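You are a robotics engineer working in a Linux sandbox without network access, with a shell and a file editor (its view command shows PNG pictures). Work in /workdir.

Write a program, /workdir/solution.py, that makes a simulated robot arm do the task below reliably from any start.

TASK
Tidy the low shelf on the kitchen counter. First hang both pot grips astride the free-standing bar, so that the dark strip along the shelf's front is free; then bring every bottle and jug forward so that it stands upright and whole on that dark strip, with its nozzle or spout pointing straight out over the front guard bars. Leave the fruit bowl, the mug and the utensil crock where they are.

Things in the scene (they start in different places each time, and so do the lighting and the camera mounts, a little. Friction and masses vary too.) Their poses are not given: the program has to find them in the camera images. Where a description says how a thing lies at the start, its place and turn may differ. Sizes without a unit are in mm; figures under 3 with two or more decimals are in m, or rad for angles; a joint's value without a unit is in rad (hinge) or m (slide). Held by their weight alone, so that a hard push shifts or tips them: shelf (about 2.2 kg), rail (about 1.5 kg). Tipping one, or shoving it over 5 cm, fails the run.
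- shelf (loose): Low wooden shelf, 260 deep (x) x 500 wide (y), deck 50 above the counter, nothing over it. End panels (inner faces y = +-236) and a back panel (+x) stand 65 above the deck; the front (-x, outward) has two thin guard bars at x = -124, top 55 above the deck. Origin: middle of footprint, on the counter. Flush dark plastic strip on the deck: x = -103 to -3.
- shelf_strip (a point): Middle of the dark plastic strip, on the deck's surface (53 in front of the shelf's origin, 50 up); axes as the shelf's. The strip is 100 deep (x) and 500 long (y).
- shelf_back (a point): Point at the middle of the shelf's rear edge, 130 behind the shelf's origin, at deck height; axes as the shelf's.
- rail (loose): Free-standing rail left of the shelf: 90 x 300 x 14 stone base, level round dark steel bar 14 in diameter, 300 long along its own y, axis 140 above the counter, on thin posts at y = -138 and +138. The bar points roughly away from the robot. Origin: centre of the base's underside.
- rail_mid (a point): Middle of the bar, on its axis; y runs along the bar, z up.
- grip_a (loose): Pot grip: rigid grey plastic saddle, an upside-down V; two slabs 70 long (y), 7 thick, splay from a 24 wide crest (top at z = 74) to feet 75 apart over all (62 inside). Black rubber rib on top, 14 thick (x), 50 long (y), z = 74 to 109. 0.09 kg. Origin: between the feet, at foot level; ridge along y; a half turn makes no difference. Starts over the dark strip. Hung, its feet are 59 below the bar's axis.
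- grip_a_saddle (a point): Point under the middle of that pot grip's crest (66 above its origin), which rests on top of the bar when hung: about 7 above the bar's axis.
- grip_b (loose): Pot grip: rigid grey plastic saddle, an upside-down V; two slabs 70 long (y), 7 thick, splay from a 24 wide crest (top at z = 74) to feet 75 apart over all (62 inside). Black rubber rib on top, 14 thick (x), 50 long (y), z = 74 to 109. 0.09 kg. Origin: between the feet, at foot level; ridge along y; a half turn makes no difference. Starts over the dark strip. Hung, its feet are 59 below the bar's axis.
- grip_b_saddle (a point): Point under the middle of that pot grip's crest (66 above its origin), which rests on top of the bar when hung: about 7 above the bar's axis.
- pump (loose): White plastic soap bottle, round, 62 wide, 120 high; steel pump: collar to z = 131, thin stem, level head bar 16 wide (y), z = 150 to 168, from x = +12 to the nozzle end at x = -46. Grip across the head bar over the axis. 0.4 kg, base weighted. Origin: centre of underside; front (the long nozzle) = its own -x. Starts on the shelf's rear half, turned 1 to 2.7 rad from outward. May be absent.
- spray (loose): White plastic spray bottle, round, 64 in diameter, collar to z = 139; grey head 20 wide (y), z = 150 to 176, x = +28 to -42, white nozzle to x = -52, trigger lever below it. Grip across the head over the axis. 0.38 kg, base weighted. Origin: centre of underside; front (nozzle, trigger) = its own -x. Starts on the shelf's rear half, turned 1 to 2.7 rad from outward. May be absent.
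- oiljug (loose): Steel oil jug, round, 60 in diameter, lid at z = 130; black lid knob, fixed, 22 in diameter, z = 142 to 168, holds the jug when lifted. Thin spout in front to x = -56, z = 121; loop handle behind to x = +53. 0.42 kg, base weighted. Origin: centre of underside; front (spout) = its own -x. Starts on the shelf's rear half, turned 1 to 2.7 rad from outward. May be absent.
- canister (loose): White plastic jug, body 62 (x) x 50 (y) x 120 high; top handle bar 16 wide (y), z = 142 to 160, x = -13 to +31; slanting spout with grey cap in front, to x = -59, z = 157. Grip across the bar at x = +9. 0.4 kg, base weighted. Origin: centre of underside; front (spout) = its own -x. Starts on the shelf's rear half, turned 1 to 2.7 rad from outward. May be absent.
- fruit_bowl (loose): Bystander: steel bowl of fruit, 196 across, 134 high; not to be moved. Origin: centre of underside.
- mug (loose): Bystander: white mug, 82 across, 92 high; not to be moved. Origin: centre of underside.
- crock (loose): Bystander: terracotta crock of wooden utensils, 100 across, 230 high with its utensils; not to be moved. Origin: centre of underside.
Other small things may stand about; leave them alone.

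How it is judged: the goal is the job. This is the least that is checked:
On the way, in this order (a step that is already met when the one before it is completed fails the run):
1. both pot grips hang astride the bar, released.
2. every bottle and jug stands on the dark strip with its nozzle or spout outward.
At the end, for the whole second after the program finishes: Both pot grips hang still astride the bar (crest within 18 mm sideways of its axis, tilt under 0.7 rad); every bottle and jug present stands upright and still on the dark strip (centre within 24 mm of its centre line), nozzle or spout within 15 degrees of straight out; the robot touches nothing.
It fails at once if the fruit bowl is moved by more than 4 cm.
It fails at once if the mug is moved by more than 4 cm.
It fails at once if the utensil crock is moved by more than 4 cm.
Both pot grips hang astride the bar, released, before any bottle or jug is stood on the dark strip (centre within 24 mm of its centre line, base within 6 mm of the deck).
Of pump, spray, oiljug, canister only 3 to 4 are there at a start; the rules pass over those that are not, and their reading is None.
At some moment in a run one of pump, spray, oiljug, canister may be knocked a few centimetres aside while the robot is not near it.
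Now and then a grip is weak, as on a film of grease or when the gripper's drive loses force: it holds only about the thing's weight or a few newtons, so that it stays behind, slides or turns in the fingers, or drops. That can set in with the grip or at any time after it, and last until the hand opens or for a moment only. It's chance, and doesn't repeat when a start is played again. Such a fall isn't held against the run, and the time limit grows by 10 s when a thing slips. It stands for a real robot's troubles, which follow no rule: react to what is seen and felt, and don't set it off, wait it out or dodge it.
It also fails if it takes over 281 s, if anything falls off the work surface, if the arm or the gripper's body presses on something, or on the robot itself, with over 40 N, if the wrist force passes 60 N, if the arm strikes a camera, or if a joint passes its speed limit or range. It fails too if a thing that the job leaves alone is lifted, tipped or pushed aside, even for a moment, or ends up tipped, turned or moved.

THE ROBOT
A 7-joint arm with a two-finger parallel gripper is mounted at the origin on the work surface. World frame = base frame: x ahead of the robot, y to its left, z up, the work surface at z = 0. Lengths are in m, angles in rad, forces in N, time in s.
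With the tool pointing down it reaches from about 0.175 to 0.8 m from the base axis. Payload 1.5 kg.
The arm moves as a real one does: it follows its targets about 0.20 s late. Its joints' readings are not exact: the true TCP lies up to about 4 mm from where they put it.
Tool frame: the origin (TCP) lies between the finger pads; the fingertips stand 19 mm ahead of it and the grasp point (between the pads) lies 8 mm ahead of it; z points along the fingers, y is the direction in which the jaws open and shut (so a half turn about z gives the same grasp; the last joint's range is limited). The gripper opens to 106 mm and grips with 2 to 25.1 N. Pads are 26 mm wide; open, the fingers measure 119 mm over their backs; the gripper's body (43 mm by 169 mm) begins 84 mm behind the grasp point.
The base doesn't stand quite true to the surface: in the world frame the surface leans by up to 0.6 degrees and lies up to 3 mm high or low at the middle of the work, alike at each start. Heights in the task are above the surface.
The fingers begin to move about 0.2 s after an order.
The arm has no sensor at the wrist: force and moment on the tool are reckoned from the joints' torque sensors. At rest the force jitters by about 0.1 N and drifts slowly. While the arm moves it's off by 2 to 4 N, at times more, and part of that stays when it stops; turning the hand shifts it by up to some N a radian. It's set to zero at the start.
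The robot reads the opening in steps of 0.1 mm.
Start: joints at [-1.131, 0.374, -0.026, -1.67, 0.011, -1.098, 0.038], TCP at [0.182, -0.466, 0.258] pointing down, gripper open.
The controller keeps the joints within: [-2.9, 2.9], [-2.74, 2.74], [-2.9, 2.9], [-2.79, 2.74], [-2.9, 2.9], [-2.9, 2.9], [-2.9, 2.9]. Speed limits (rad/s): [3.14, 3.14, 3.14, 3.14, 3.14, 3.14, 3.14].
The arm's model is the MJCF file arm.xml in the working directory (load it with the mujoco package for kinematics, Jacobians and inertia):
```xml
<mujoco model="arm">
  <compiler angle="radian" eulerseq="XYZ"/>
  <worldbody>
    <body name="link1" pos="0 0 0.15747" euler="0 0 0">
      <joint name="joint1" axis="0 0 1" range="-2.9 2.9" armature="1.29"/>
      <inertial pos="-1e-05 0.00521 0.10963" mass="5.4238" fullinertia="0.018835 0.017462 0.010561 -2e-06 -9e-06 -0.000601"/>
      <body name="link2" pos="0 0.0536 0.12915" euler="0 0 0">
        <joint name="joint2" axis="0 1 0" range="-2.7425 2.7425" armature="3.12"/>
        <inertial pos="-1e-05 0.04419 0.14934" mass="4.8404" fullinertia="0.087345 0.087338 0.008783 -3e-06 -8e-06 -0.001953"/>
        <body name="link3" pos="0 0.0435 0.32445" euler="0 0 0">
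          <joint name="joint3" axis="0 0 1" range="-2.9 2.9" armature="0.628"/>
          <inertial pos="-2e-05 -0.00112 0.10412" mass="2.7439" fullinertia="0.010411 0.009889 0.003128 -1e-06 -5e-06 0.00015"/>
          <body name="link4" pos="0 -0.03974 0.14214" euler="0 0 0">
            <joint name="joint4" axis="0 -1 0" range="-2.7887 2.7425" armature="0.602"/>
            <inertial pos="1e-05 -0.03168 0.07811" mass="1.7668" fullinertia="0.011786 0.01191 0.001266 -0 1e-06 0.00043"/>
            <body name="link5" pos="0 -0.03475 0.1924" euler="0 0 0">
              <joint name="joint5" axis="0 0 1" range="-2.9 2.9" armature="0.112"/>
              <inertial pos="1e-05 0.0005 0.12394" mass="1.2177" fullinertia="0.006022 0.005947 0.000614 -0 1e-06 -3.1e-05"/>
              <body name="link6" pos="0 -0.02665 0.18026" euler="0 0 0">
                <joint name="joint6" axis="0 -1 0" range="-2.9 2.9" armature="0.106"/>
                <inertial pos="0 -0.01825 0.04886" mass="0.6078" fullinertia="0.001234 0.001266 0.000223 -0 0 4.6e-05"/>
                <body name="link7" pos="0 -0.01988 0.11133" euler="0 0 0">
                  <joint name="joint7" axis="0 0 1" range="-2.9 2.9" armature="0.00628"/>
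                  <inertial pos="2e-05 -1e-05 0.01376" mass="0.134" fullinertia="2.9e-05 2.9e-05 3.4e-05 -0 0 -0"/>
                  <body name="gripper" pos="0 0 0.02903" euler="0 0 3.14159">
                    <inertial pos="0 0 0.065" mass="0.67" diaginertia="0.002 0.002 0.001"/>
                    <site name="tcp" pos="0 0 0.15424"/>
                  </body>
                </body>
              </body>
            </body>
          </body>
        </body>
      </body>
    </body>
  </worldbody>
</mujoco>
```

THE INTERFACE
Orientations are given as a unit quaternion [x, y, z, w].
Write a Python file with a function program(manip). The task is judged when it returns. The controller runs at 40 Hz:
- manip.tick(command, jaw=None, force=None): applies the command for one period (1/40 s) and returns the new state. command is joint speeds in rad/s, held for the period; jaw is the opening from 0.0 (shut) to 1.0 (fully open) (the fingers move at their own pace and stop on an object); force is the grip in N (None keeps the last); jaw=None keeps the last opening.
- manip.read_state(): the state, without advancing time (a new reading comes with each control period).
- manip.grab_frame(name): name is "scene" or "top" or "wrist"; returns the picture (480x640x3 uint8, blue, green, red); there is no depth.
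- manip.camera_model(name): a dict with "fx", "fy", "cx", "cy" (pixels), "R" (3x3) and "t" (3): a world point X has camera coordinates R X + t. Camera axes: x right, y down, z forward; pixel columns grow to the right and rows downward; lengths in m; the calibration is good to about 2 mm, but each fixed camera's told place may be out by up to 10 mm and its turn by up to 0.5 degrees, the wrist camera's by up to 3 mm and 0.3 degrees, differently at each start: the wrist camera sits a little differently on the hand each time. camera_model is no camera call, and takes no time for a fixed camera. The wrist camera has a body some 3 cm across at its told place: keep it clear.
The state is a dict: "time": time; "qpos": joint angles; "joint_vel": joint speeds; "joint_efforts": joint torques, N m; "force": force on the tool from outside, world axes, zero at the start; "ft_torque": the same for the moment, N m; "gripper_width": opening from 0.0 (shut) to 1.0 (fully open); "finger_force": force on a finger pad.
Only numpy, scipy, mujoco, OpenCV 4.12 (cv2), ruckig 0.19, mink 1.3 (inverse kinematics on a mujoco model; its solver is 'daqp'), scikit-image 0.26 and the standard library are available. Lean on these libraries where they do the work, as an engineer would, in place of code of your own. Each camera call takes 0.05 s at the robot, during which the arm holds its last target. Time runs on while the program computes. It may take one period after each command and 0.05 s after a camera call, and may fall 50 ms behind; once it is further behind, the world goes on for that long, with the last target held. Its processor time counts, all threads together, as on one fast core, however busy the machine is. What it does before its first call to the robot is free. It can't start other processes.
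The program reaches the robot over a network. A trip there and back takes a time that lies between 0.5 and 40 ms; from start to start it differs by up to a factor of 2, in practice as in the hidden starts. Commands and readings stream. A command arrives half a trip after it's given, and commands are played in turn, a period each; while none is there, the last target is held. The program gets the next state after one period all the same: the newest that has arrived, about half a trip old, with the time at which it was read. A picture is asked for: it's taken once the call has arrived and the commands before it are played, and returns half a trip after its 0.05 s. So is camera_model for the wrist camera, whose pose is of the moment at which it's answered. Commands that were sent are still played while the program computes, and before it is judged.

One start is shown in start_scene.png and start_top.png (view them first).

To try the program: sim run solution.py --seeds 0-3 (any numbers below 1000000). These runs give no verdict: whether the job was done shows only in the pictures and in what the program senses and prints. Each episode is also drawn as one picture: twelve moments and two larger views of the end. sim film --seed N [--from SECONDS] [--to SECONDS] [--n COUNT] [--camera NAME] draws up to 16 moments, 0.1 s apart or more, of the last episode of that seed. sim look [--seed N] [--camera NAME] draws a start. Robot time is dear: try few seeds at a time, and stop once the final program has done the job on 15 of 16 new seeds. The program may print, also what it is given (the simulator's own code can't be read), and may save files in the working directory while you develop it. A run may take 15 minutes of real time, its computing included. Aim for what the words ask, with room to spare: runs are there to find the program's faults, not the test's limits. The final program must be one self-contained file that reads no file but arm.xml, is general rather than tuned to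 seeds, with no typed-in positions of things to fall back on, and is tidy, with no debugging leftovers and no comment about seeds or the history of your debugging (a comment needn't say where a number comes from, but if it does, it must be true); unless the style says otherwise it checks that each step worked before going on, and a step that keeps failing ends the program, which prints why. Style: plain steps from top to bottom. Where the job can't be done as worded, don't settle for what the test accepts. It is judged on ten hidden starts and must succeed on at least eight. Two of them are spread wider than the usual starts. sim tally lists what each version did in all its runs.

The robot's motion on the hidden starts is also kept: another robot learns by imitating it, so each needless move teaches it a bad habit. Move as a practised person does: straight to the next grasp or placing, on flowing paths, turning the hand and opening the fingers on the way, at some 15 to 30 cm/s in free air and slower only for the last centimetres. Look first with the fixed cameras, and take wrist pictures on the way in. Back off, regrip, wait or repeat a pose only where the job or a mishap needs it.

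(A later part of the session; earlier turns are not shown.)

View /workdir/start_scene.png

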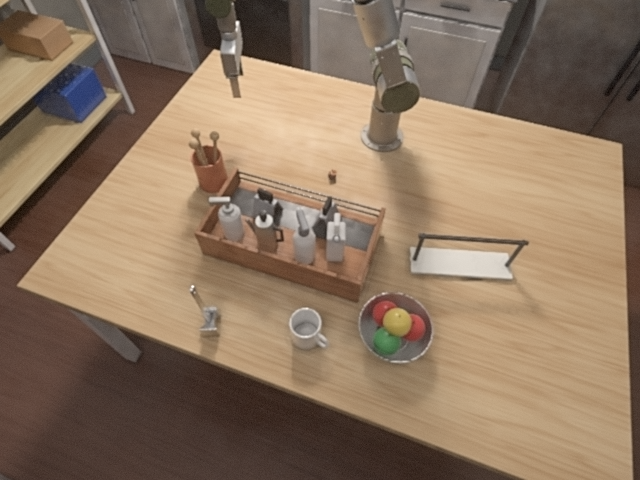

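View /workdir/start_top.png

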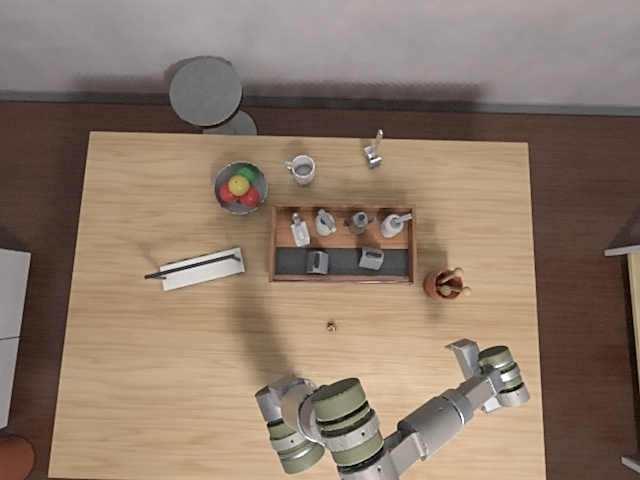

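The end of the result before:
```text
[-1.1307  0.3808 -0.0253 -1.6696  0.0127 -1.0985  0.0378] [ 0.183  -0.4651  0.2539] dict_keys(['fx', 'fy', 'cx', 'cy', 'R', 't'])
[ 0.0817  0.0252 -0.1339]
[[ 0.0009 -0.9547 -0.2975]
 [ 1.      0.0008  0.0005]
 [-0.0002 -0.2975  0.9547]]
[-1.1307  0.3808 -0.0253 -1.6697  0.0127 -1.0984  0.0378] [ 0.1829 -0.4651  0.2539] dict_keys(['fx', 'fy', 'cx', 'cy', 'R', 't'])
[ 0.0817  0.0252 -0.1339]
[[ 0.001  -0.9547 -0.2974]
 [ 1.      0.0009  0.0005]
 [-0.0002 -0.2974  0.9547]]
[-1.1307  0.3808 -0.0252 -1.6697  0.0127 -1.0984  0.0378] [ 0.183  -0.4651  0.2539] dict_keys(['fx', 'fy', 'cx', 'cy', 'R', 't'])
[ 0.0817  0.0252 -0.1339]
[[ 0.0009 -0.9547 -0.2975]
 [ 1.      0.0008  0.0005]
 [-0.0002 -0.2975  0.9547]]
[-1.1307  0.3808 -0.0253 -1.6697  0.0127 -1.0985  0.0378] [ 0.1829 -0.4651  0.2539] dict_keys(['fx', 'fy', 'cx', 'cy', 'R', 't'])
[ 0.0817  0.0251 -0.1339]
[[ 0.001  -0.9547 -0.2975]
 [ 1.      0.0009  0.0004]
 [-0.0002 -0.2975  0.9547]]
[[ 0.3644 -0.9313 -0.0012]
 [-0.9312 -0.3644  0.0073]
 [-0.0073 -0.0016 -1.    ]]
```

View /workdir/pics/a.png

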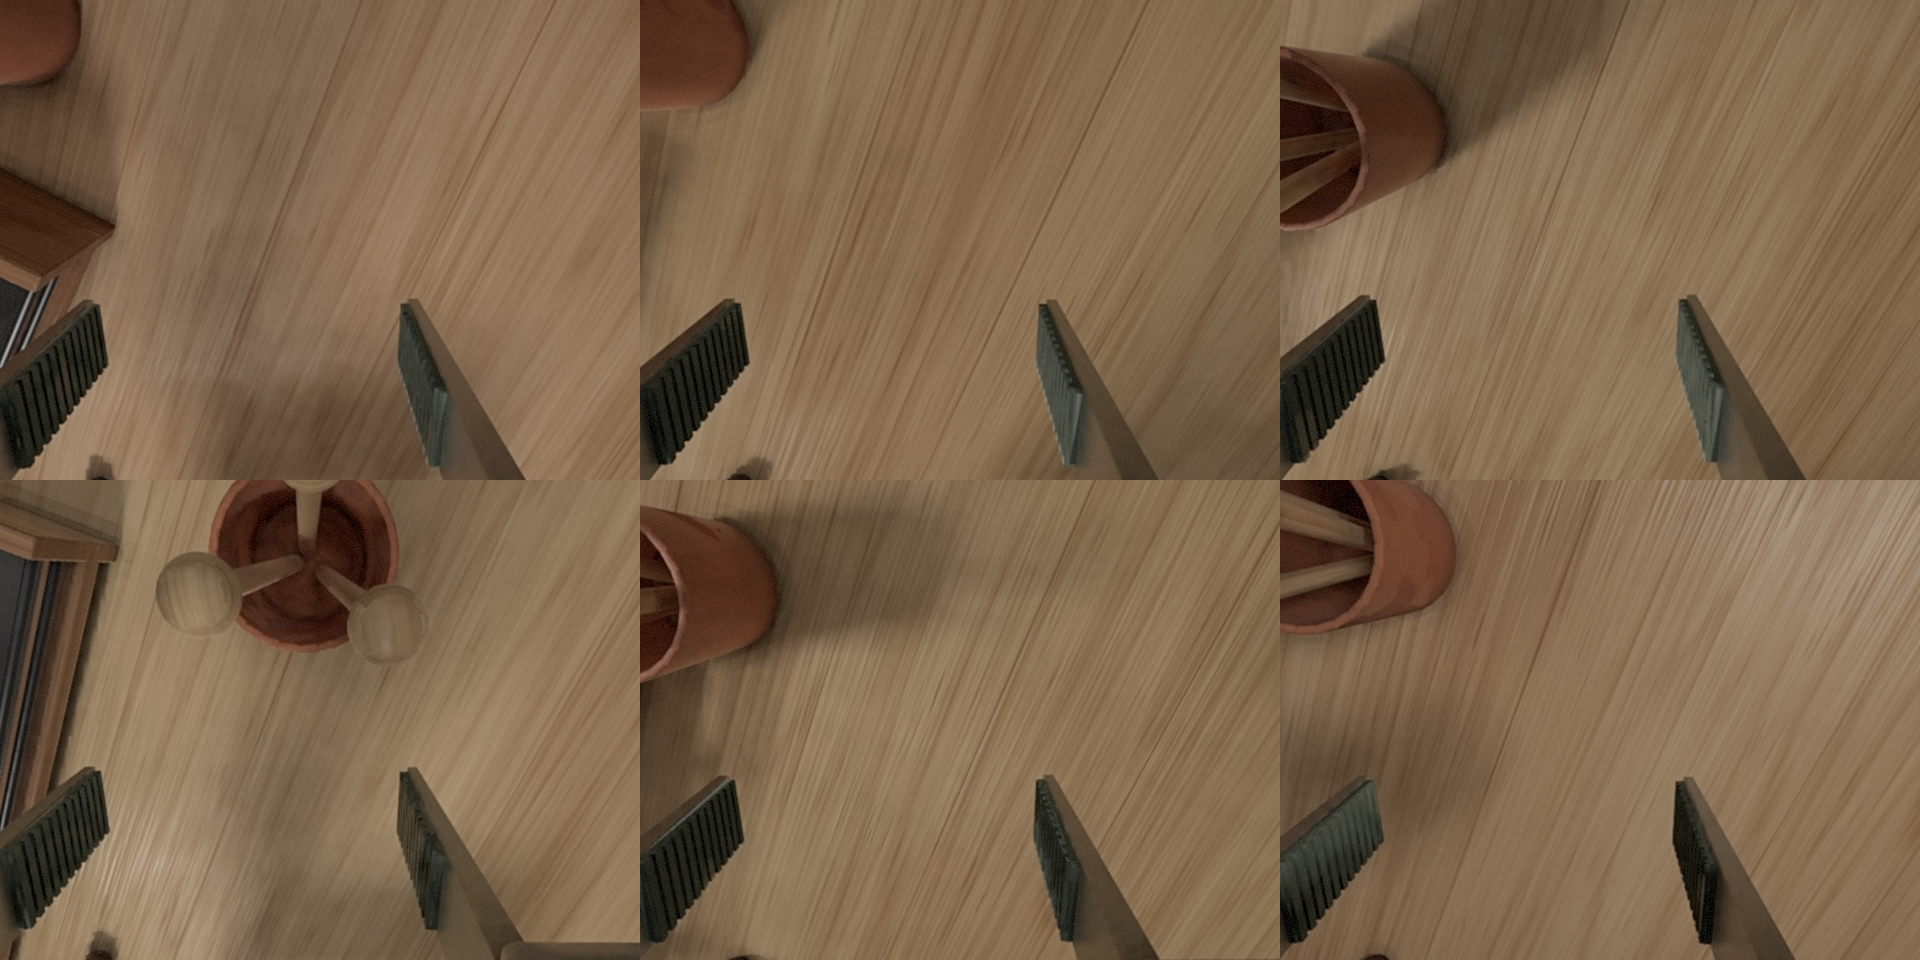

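```bash
cd /workdir; cat > dev/probe1.py <<'E'
import numpy as np, cv2, pickle, os, mujoco
from scipy.spatial.transform import Rotation as Rot
m=mujoco.MjModel.from_xml_path('arm.xml');d=mujoco.MjData(m)
def fk(q):
    d.qpos[:]=q;mujoco.mj_kinematics(m,d);mujoco.mj_comPos(m,d)
    return d.site_xpos[0].copy(),d.site_xmat[0].reshape(3,3).copy()
def RR(yaw,pitch): return Rot.from_euler('ZYX',[yaw,pitch,np.pi]).as_matrix()
def ik(q,p,R):
    q=q.copy()
    for i in range(4):
        a,B=fk(q);J=np.zeros((6,7));mujoco.mj_jacSite(m,d,J[:3],J[3:],0)
        e=np.r_[p-a,Rot.from_matrix(R@B.T).as_rotvec()]
        P=np.linalg.pinv(J);z=np.zeros(7);z[2]=-q[2]*.02
        q+=P@e+z-P@J@z
    return q
def program(manip):
    D={n:(manip.grab_frame(n),manip.camera_model(n)) for n in ("scene","top","wrist")}
    s=manip.read_state();D['state']=s;q=np.array(s['qpos']);p,R=fk(q)
    cur=np.r_[p,np.arctan2(R[1,0],R[0,0]),0];log=[];pics=[]
    def snap(tag):
        s0=manip.read_state();im=manip.grab_frame('wrist');s1=manip.read_state();c=manip.camera_model('wrist');pics.append((tag,im,c,s0,s1,manip.read_state()))
    def go(g,T,mid=False):
        nonlocal q,cur
        g=np.array(g);n=int(T*40)
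        for i in range(1,n+25):
            u=min(1,i/n);x=cur+(g-cur)*(10*u**3-15*u**4+6*u**5)
            qn=ik(q,x[:3],RR(x[3],x[4]));s=manip.tick((qn-q)*40);q=qn;log.append((q.copy(),s))
            if mid and i==n//2: snap('mov')
        cur=g;snap('rest')
    go([.22,-.44,.40,-1.1,0],1.2)
    go([.45,-.2,.42,0,0],2)
    go([.45,.05,.42,0,0],1.8,True)
    for y in (.08,-.05,-.16,-.27): go([.49,y,.29,0,0],1.3,y==-.16)
    for y in (-.26,-.15,-.04,.08): go([.50,y,.29,1.57,0],1.4)
    for y in (.1,-.03,-.14,-.25): go([.58,y,.27,0,.7],1.8 if y==.1 else 1.2)
    go([.5,-.22,.33,-1.57,0],2)
    go([.4,-.2,.30,-1.57,0],1.2)
    go([.4,-.05,.30,-1.57,0],1.2)
    for y in (.08,-.05,-.17): go([.37,y,.29,-2.4,.4],1.6)
    D['log']=log;D['pics']=pics
    pickle.dump(D,open('data/p1.pkl','wb'))
E
time sim run dev/probe1.py --seeds 0; python -c "
import pickle,cv2,numpy as np
P=pickle.load(open('data/p1.pkl','rb'))['pics'];ims=[p[1] for p in P];print(len(ims))
ims+=[ims[0]*0]*(24-len(ims))
for j in (0,1):cv2.imwrite(f'pics/a{j}.png',np.vstack([np.hstack(ims[i:i+3]) for i in range(12*j,12*j+12,3)]))"
```

View /workdir/pics/a0.png

View /workdir/pics/a1.png

```text
seed 0: ran (46.12 s, 0.06 s of it while the program computed)
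  peaks (forces smoothed over 0.04 s; joint_speed as a share of its limit): {'wrist_N': 0.93, 'joint_speed': 0.59}
seed 0 drawn, picture: /workdir/pics/film_13_0.png
1 run
23

real	1m7.400s
user	0m0.040s
sys	0m0.012s
```

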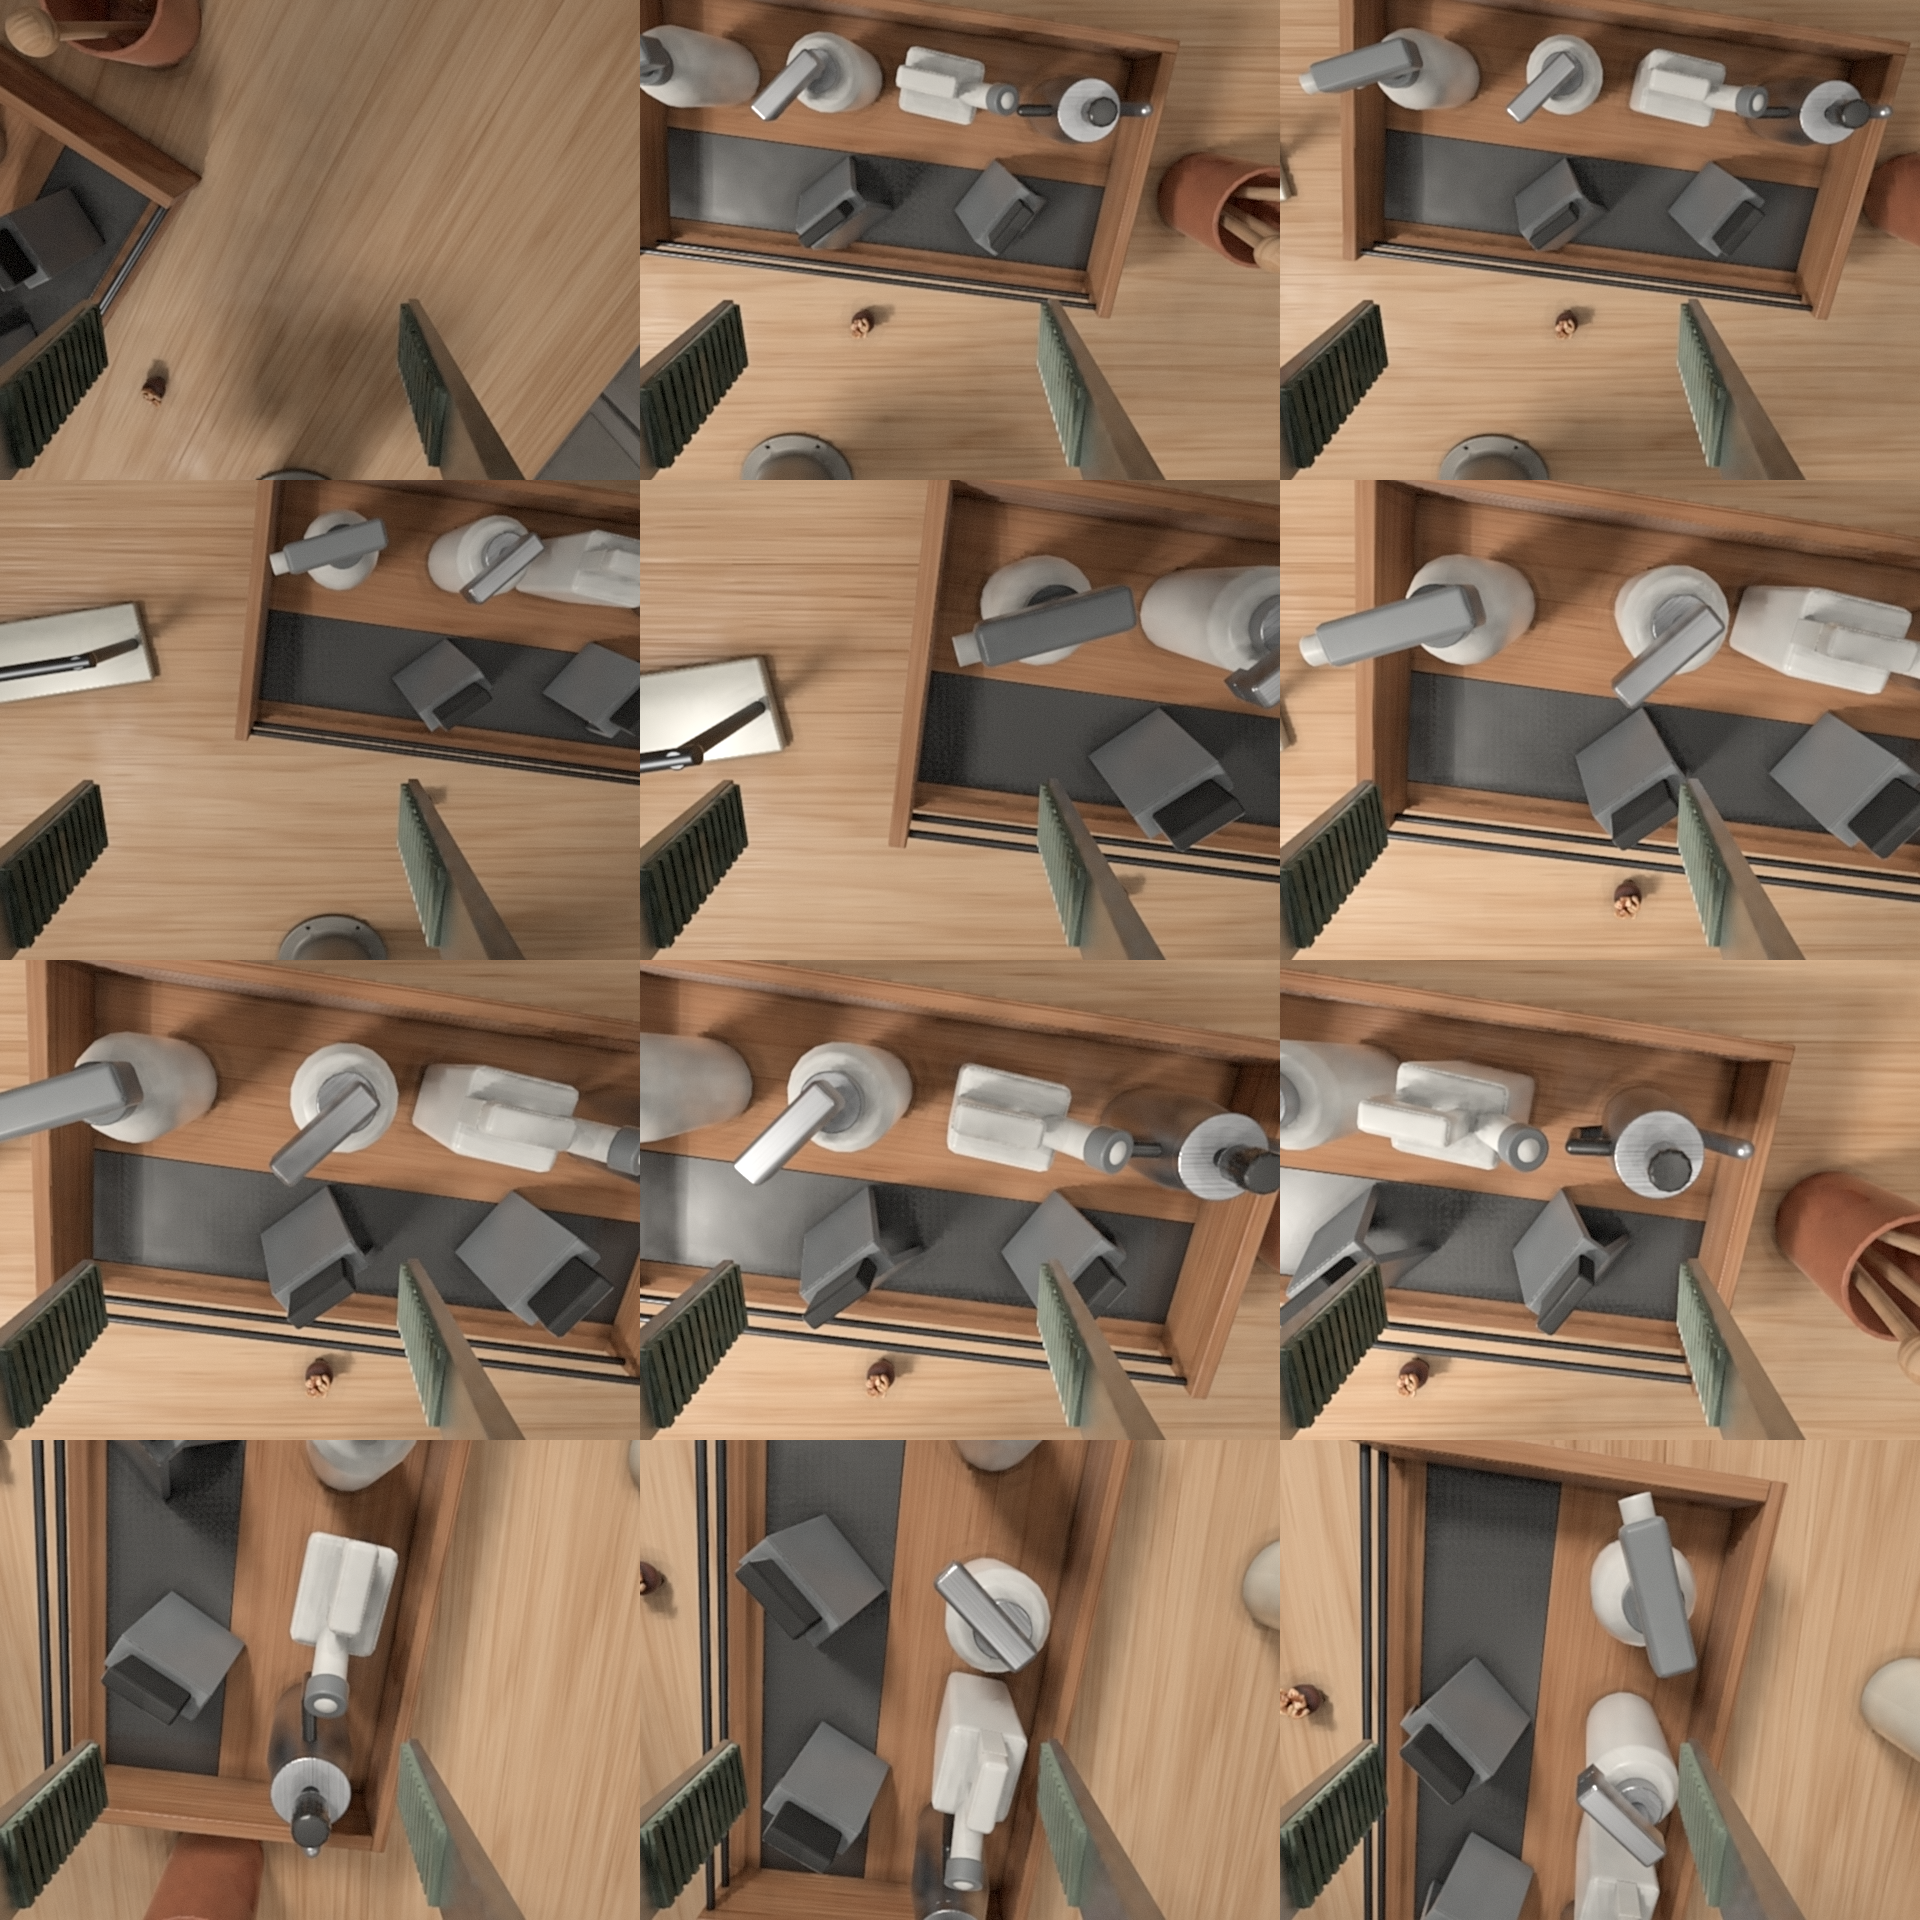

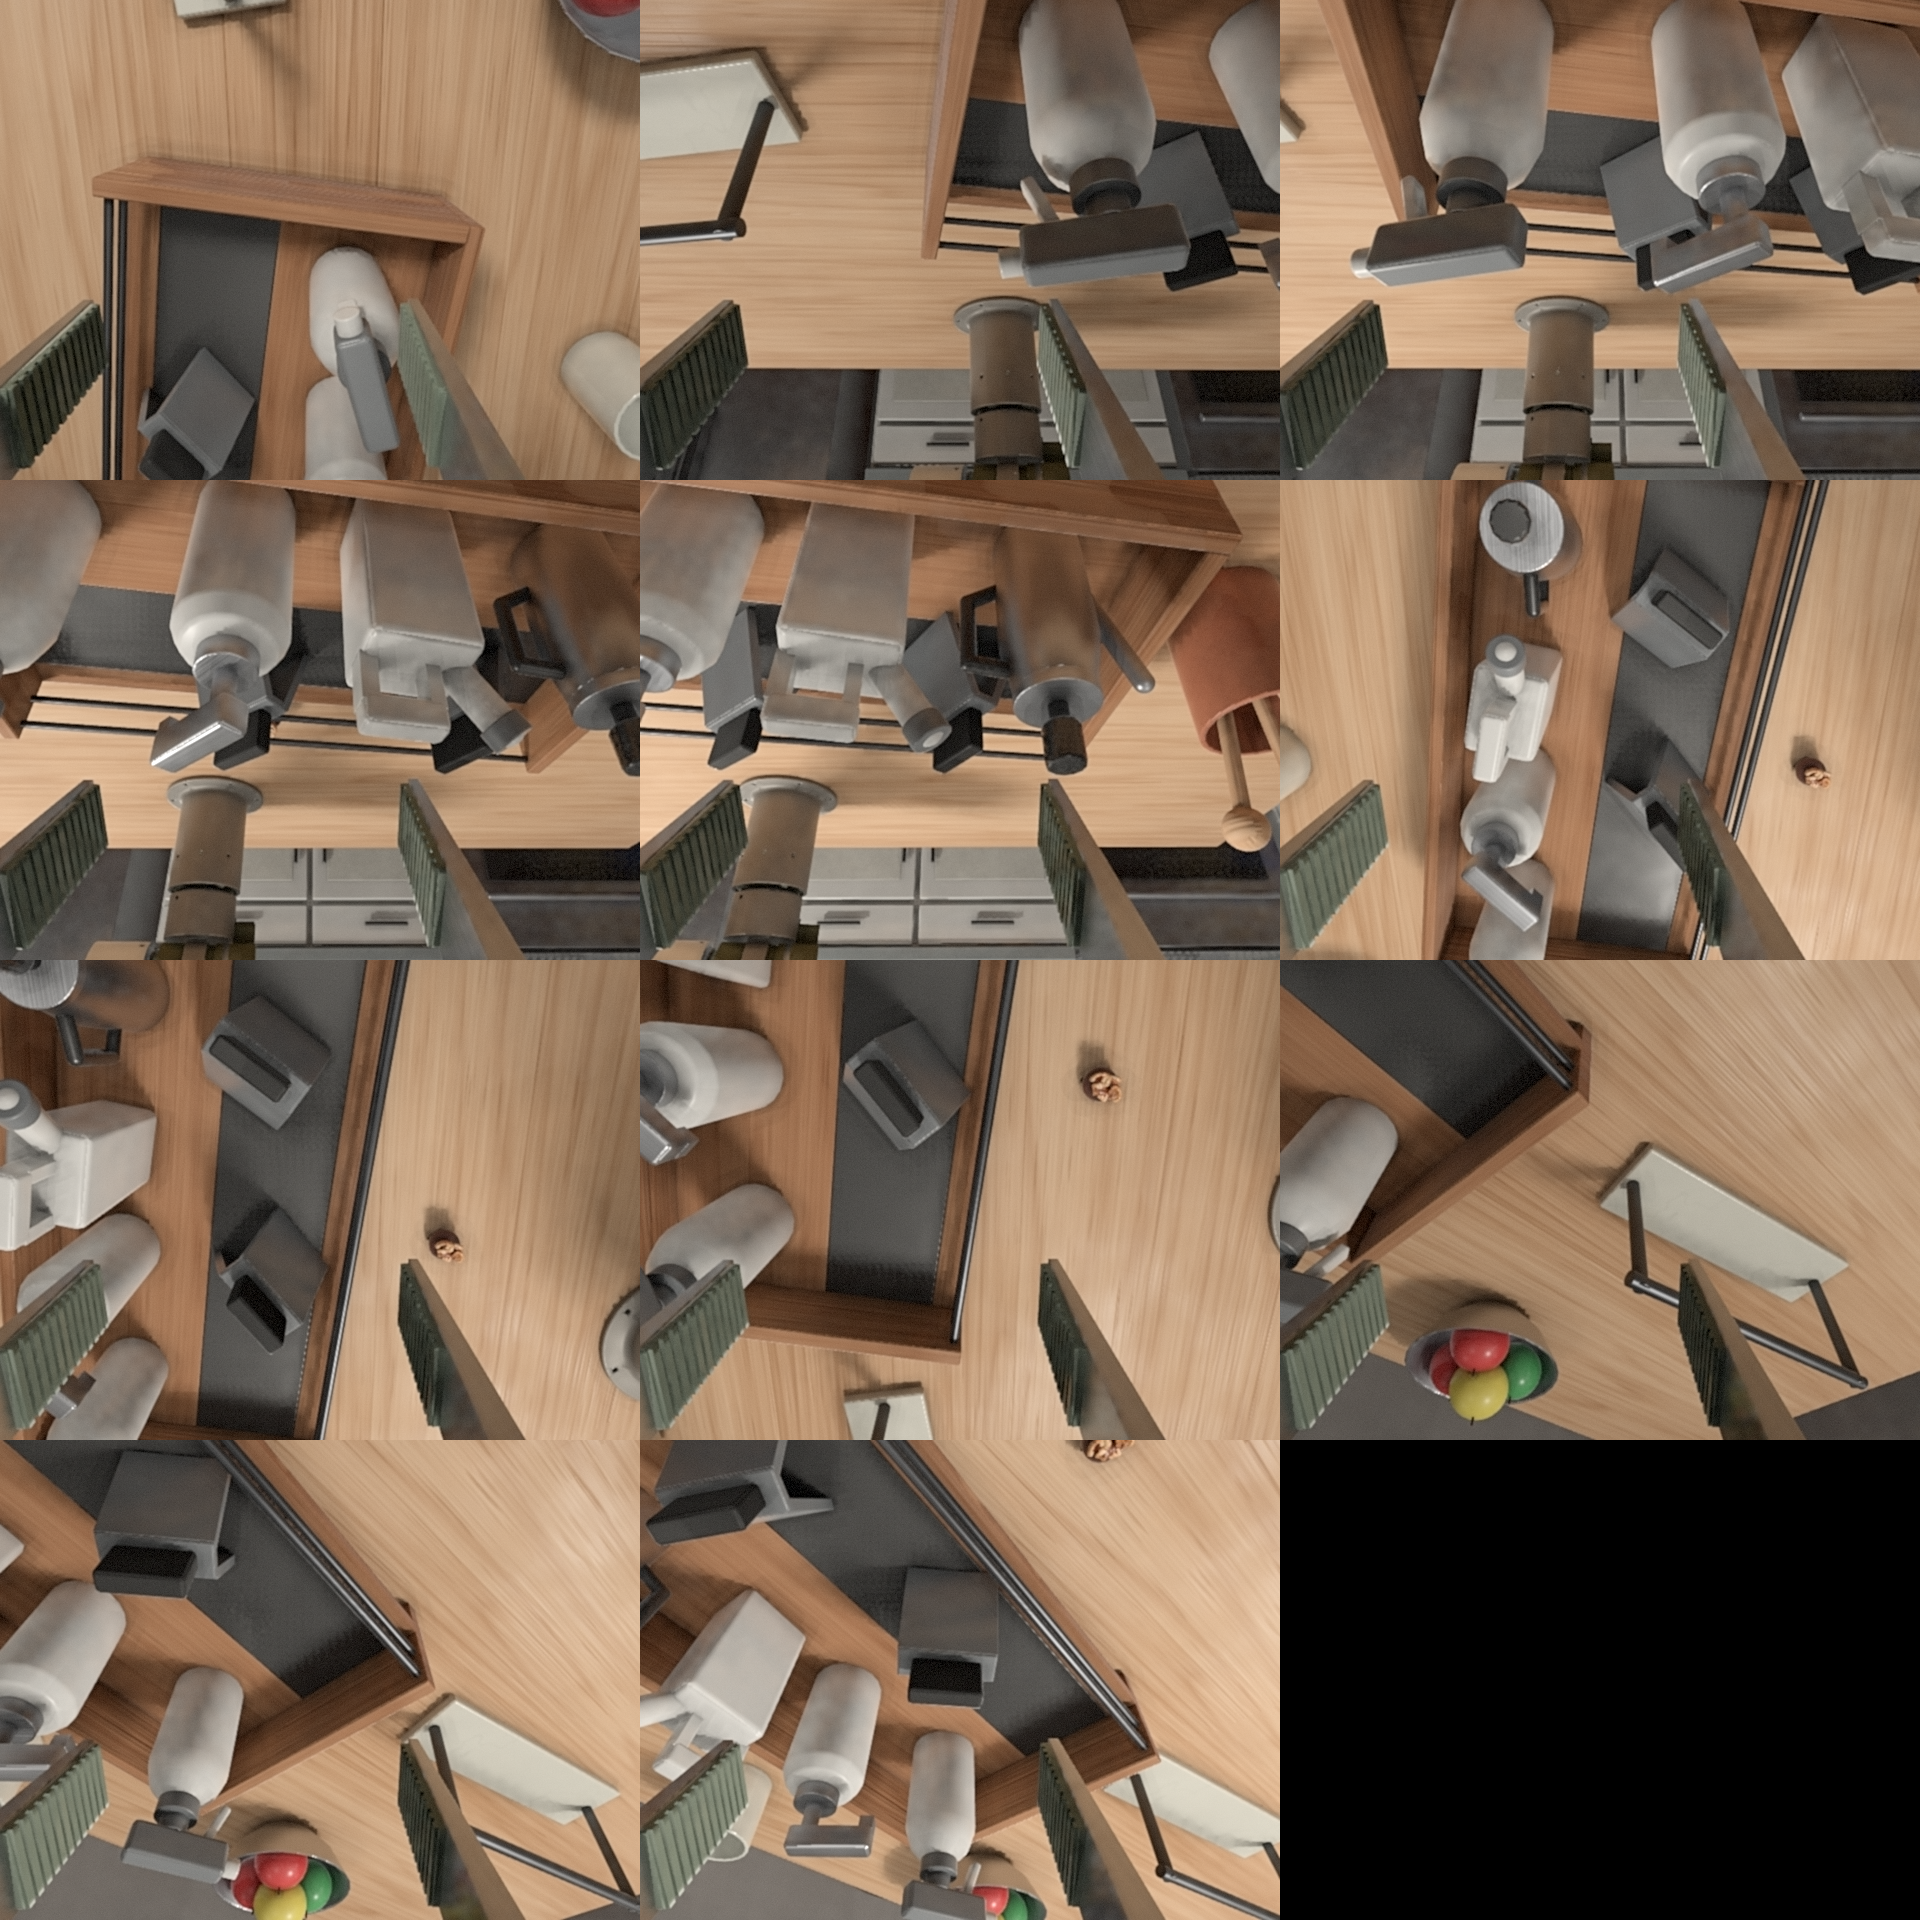

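```bash
cd /workdir; cat > dev/t.py <<'E'
import sys;sys.path.insert(0,'dev')
from probe1 import *
np.set_printoptions(precision=4,suppress=True,linewidth=200)
D=pickle.load(open('data/p1.pkl','rb'));L=D['log']
T=np.array([s['time'] for q,s in L])
for tag,im,c,s0,s1,s2 in D['pics']:
    i=np.argmin(abs(T-s0['time']));q=L[i][0]
    p,R=fk(s2['qpos']);Rc=np.array(c['R']);t=np.array(c['t'])
    print(tag,'%.3f %.3f %.3f'%(s0['time'],s1['time'],s2['time']),(s1['qpos']-q),((fk(s1['qpos'])[0]-fk(q)[0])*1000).round(1),R.T@(-Rc.T@t-p),s1['force'].round(1))
for q,s in L[176:280:3]: print('%.3f'%s['time'],fk(q)[0],fk(s['qpos'])[0],s['force'].round(2),s['ft_torque'].round(2))
E
python dev/t.py; python -c "import matplotlib"
```

View /workdir/pics/film_13_0.png

```text
rest 1.975 2.033 2.042 [-0.0017 -0.0078  0.0012 -0.0008 -0.0026  0.0003  0.0007] [-1.4  0.3  3.6] [ 0.0817  0.0251 -0.1339] [-0.3  1.  -2.3]
rest 4.642 4.700 4.708 [-0.0066 -0.0089  0.0074 -0.0021 -0.004   0.0003  0.0021] [-1.4 -0.7  3.5] [ 0.0817  0.0251 -0.1339] [-8.9 -3.  -0.9]
mov 5.608 5.675 5.683 [-0.0587  0.0095 -0.0127  0.0218  0.0013 -0.0042 -0.0702] [ -0.6 -32.3   3.9] [ 0.0817  0.0272 -0.1339] [-7.1 -4.7 -0.5]
rest 7.183 7.242 7.250 [-0.0042 -0.008   0.0037 -0.0012 -0.0027  0.0003  0.0011] [-0.8 -1.3  3.2] [ 0.0817  0.0252 -0.1339] [-8.1 -3.2 -0.6]
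rest 9.150 9.208 9.217 [-0.0004 -0.0073 -0.0007 -0.0001 -0.0024  0.0001  0.0006] [ 0.2 -1.1  3.7] [ 0.0817  0.0251 -0.1339] [-8.2 -3.1  1. ]
rest 11.117 11.183 11.192 [ 0.0019 -0.0061 -0.0033  0.0016 -0.0009  0.     -0.001 ] [ 0.3 -0.9  3.7] [ 0.0817  0.0252 -0.1339] [-7.9 -1.2 -0.7]
mov 11.842 11.908 11.908 [ 0.0344 -0.0146  0.0019 -0.0109 -0.0039  0.0032  0.0379] [-0.3 17.2  3.6] [ 0.0817  0.0251 -0.1339] [-6.  -1.  -0.8]
rest 13.158 13.217 13.225 [ 0.0012 -0.0061 -0.0024  0.001  -0.0013  0.     -0.0008] [-0.1 -0.9  3.6] [ 0.0817  0.0252 -0.1339] [-6.7 -0.7 -0.3]
rest 15.125 15.183 15.192 [ 0.0003 -0.0071 -0.0012 -0.     -0.0018  0.0001  0.    ] [-0.5 -0.8  4.1] [ 0.0817  0.0251 -0.1339] [-7.8 -1.8 -1. ]
rest 17.192 17.258 17.267 [-0.007  -0.0092  0.0096 -0.0029 -0.0068  0.0005  0.0043] [-0.5 -0.9  4. ] [ 0.0817  0.0251 -0.1339] [ -5.9 -13.2  -0.9]
rest 19.267 19.325 19.333 [-0.0006 -0.0073 -0.0006 -0.0003 -0.0021  0.0002  0.0006] [-0.5 -1.1  3.8] [ 0.0817  0.0252 -0.1339] [ -5.1 -13.8  -0.8]
rest 21.333 21.392 21.400 [-0.0009 -0.0082 -0.     -0.0015 -0.0024  0.0003  0.0009] [-0.7 -1.1  3.7] [ 0.0817  0.0251 -0.1339] [ -4.9 -13.2   0.2]
rest 23.400 23.467 23.475 [-0.0015 -0.0074  0.0007 -0.0005 -0.0027  0.0002  0.001 ] [ 0.1 -1.1  3.7] [ 0.0817  0.0252 -0.1339] [ -5.1 -13.5  -0.4]
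rest 25.875 25.942 25.942 [-0.0012 -0.0077  0.0015 -0.0009 -0.0036  0.0007  0.0012] [ 0.3 -1.1  4.2] [ 0.0817  0.0251 -0.1339] [-6.9 -2.4  3.3]
rest 27.742 27.800 27.808 [ 0.0009 -0.0067 -0.0028  0.0005 -0.0008  0.     -0.0009] [ 0.1 -0.6  4.3] [ 0.0817  0.0251 -0.1339] [-6.  -0.6  3. ]
rest 29.608 29.667 29.675 [ 0.0004 -0.007  -0.0014  0.0001 -0.0017  0.0001 -0.    ] [-0.  -0.6  4.5] [ 0.0817  0.0251 -0.1339] [-6.7 -1.6  3. ]
rest 31.475 31.542 31.550 [-0.0007 -0.0077  0.001  -0.0008 -0.0039  0.0003  0.0005] [-0.3 -0.9  4.8] [ 0.0817  0.0251 -0.1339] [-6.3 -2.   3.7]
rest 34.150 34.217 34.217 [ 0.0088 -0.0038 -0.015   0.0036  0.0042 -0.0007 -0.0048] [-0.9 -1.   4. ] [ 0.0817  0.0252 -0.1339] [ 1.7 -0.6  0.2]
rest 36.017 36.075 36.083 [ 0.0032 -0.006  -0.0051  0.0011 -0.0009  0.0001 -0.001 ] [-0.5 -0.9  3.2] [ 0.0817  0.0252 -0.1339] [ 2.8 -1.9  0.5]
rest 37.883 37.942 37.950 [-0.004  -0.008   0.003  -0.0016 -0.0027  0.0003  0.0011] [-0.5 -1.1  2.7] [ 0.0817  0.0251 -0.1339] [ 2.1 -2.9  0.5]
rest 40.150 40.217 40.225 [-0.0018 -0.0077  0.0005 -0.0002 -0.0013 -0.0001 -0.0003] [ 0.  -0.7  2.8] [ 0.0817  0.0251 -0.1339] [ 5.3 -5.5  3. ]
rest 42.425 42.483 42.492 [ 0.0075 -0.0055 -0.0084  0.0018 -0.0019  0.0003  0.0002] [-0.2 -0.8  2.6] [ 0.0817  0.0251 -0.1339] [ 5.4 -4.5  1.4]
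rest 44.692 44.750 44.758 [ 0.0031 -0.0059 -0.0044  0.0019 -0.0013 -0.0006 -0.0007] [-0.2 -0.8  2.9] [ 0.0817  0.0251 -0.1339] [ 4.3 -4.6  1.1]
4.733 [ 0.45 -0.2   0.42] [ 0.4486 -0.2006  0.4236] [-8.81 -3.09 -0.96] [-0.56  1.54  0.35]
4.808 [ 0.45   -0.1996  0.42  ] [ 0.4487 -0.2006  0.4235] [-8.89 -3.12 -0.97] [-0.58  1.54  0.35]
4.883 [ 0.45  -0.198  0.42 ] [ 0.4486 -0.2005  0.4236] [-8.82 -3.14 -0.98] [-0.58  1.53  0.35]
4.958 [ 0.45   -0.1946  0.42  ] [ 0.4486 -0.2001  0.4235] [-8.81 -3.22 -1.23] [-0.59  1.53  0.34]
5.033 [ 0.45  -0.189  0.42 ] [ 0.4489 -0.1989  0.4236] [-8.52 -3.68 -0.91] [-0.65  1.48  0.32]
5.108 [ 0.45   -0.1809  0.42  ] [ 0.4493 -0.1961  0.4235] [-8.41 -4.25 -0.86] [-0.72  1.45  0.31]
5.183 [ 0.45   -0.1703  0.42  ] [ 0.4492 -0.1912  0.4234] [-8.68 -5.29 -0.26] [-0.86  1.49  0.32]
5.258 [ 0.45   -0.1574  0.42  ] [ 0.4491 -0.1842  0.4234] [-7.82 -5.43 -0.05] [-0.88  1.36  0.28]
5.333 [ 0.45   -0.1423  0.42  ] [ 0.4489 -0.1751  0.4235] [-7.72 -4.07 -1.67] [-0.72  1.36  0.3 ]
5.408 [ 0.45   -0.1254  0.42  ] [ 0.4487 -0.1639  0.4237] [-7.57 -4.52 -0.51] [-0.79  1.28  0.26]
5.483 [ 0.45   -0.1071  0.42  ] [ 0.4489 -0.15    0.4237] [-7.43 -4.82 -0.98] [-0.83  1.27  0.27]
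5.558 [ 0.45  -0.088  0.42 ] [ 0.4491 -0.1344  0.4238] [-7.61 -4.46 -0.62] [-0.77  1.33  0.28]
5.708 [ 0.45   -0.0685  0.42  ] [ 0.4496 -0.0995  0.4241] [-6.59 -4.45 -1.  ] [-0.86  1.17  0.23]
5.783 [ 0.45   -0.0492  0.42  ] [ 0.4495 -0.0869  0.4242] [-7.13 -4.13 -0.34] [-0.7   1.27  0.28]
5.858 [ 0.45   -0.0306  0.42  ] [ 0.449  -0.0747  0.4239] [-6.91 -4.48 -0.76] [-0.7   1.19  0.25]
5.933 [ 0.45   -0.0132  0.42  ] [ 0.4493 -0.0583  0.4239] [-6.9  -4.68 -0.78] [-0.87  1.26  0.26]
6.008 [0.45   0.0026 0.42  ] [ 0.4494 -0.0415  0.424 ] [-7.24 -3.39 -1.07] [-0.66  1.27  0.28]
6.083 [0.45   0.0163 0.42  ] [ 0.4494 -0.0247  0.424 ] [-7.6  -2.84 -1.87] [-0.61  1.34  0.3 ]
6.158 [0.45   0.0276 0.42  ] [ 0.4494 -0.0088  0.4241] [-7.62 -3.35 -1.01] [-0.65  1.3   0.3 ]
6.233 [0.45   0.0366 0.42  ] [0.4493 0.0055 0.424 ] [-7.22 -4.97 -1.04] [-0.91  1.23  0.24]
6.308 [0.45  0.043 0.42 ] [0.4492 0.0179 0.424 ] [-7.43 -3.47 -0.75] [-0.62  1.27  0.28]
6.383 [0.45   0.0471 0.42  ] [0.4486 0.0282 0.424 ] [-6.81 -3.98 -0.17] [-0.72  1.18  0.25]
6.458 [0.45   0.0492 0.42  ] [0.4482 0.0365 0.4238] [-7.65 -3.51 -0.22] [-0.65  1.29  0.29]
6.533 [0.45   0.0499 0.42  ] [0.4485 0.0416 0.4235] [-7.69 -4.33 -0.28] [-0.76  1.31  0.29]
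6.608 [0.45 0.05 0.42] [0.4488 0.0447 0.4234] [-7.83 -3.92 -0.35] [-0.72  1.35  0.31]
6.683 [0.45 0.05 0.42] [0.449  0.0464 0.4233] [-7.76 -3.53 -0.32] [-0.62  1.38  0.31]
6.758 [0.45 0.05 0.42] [0.4491 0.0471 0.4233] [-8.   -3.51 -0.38] [-0.62  1.38  0.33]
6.833 [0.45 0.05 0.42] [0.4491 0.0477 0.4233] [-8.13 -3.5  -0.63] [-0.64  1.41  0.33]
6.908 [0.45 0.05 0.42] [0.4492 0.0481 0.4232] [-8.18 -3.28 -0.45] [-0.6   1.41  0.32]
6.983 [0.45 0.05 0.42] [0.4492 0.0483 0.4232] [-8.25 -3.34 -0.49] [-0.61  1.43  0.34]
7.058 [0.45 0.05 0.42] [0.4492 0.0485 0.4233] [-8.24 -3.43 -0.6 ] [-0.61  1.43  0.33]
7.133 [0.45 0.05 0.42] [0.4492 0.0486 0.4233] [-8.31 -3.33 -0.54] [-0.59  1.43  0.34]
7.275 [0.45 0.05 0.42] [0.4492 0.0487 0.4232] [-8.07 -3.27 -0.67] [-0.59  1.4   0.32]
7.350 [0.4502 0.0501 0.4195] [0.4492 0.0488 0.4233] [-8.06 -3.33 -0.58] [-0.61  1.4   0.32]
7.425 [0.4508 0.0506 0.4174] [0.4491 0.0488 0.4232] [-8.1  -3.39 -0.68] [-0.62  1.4   0.33]
Traceback (most recent call last):
  File "<string>", line 1, in <module>
    import matplotlib
ModuleNotFoundError: No module named 'matplotlib'
```

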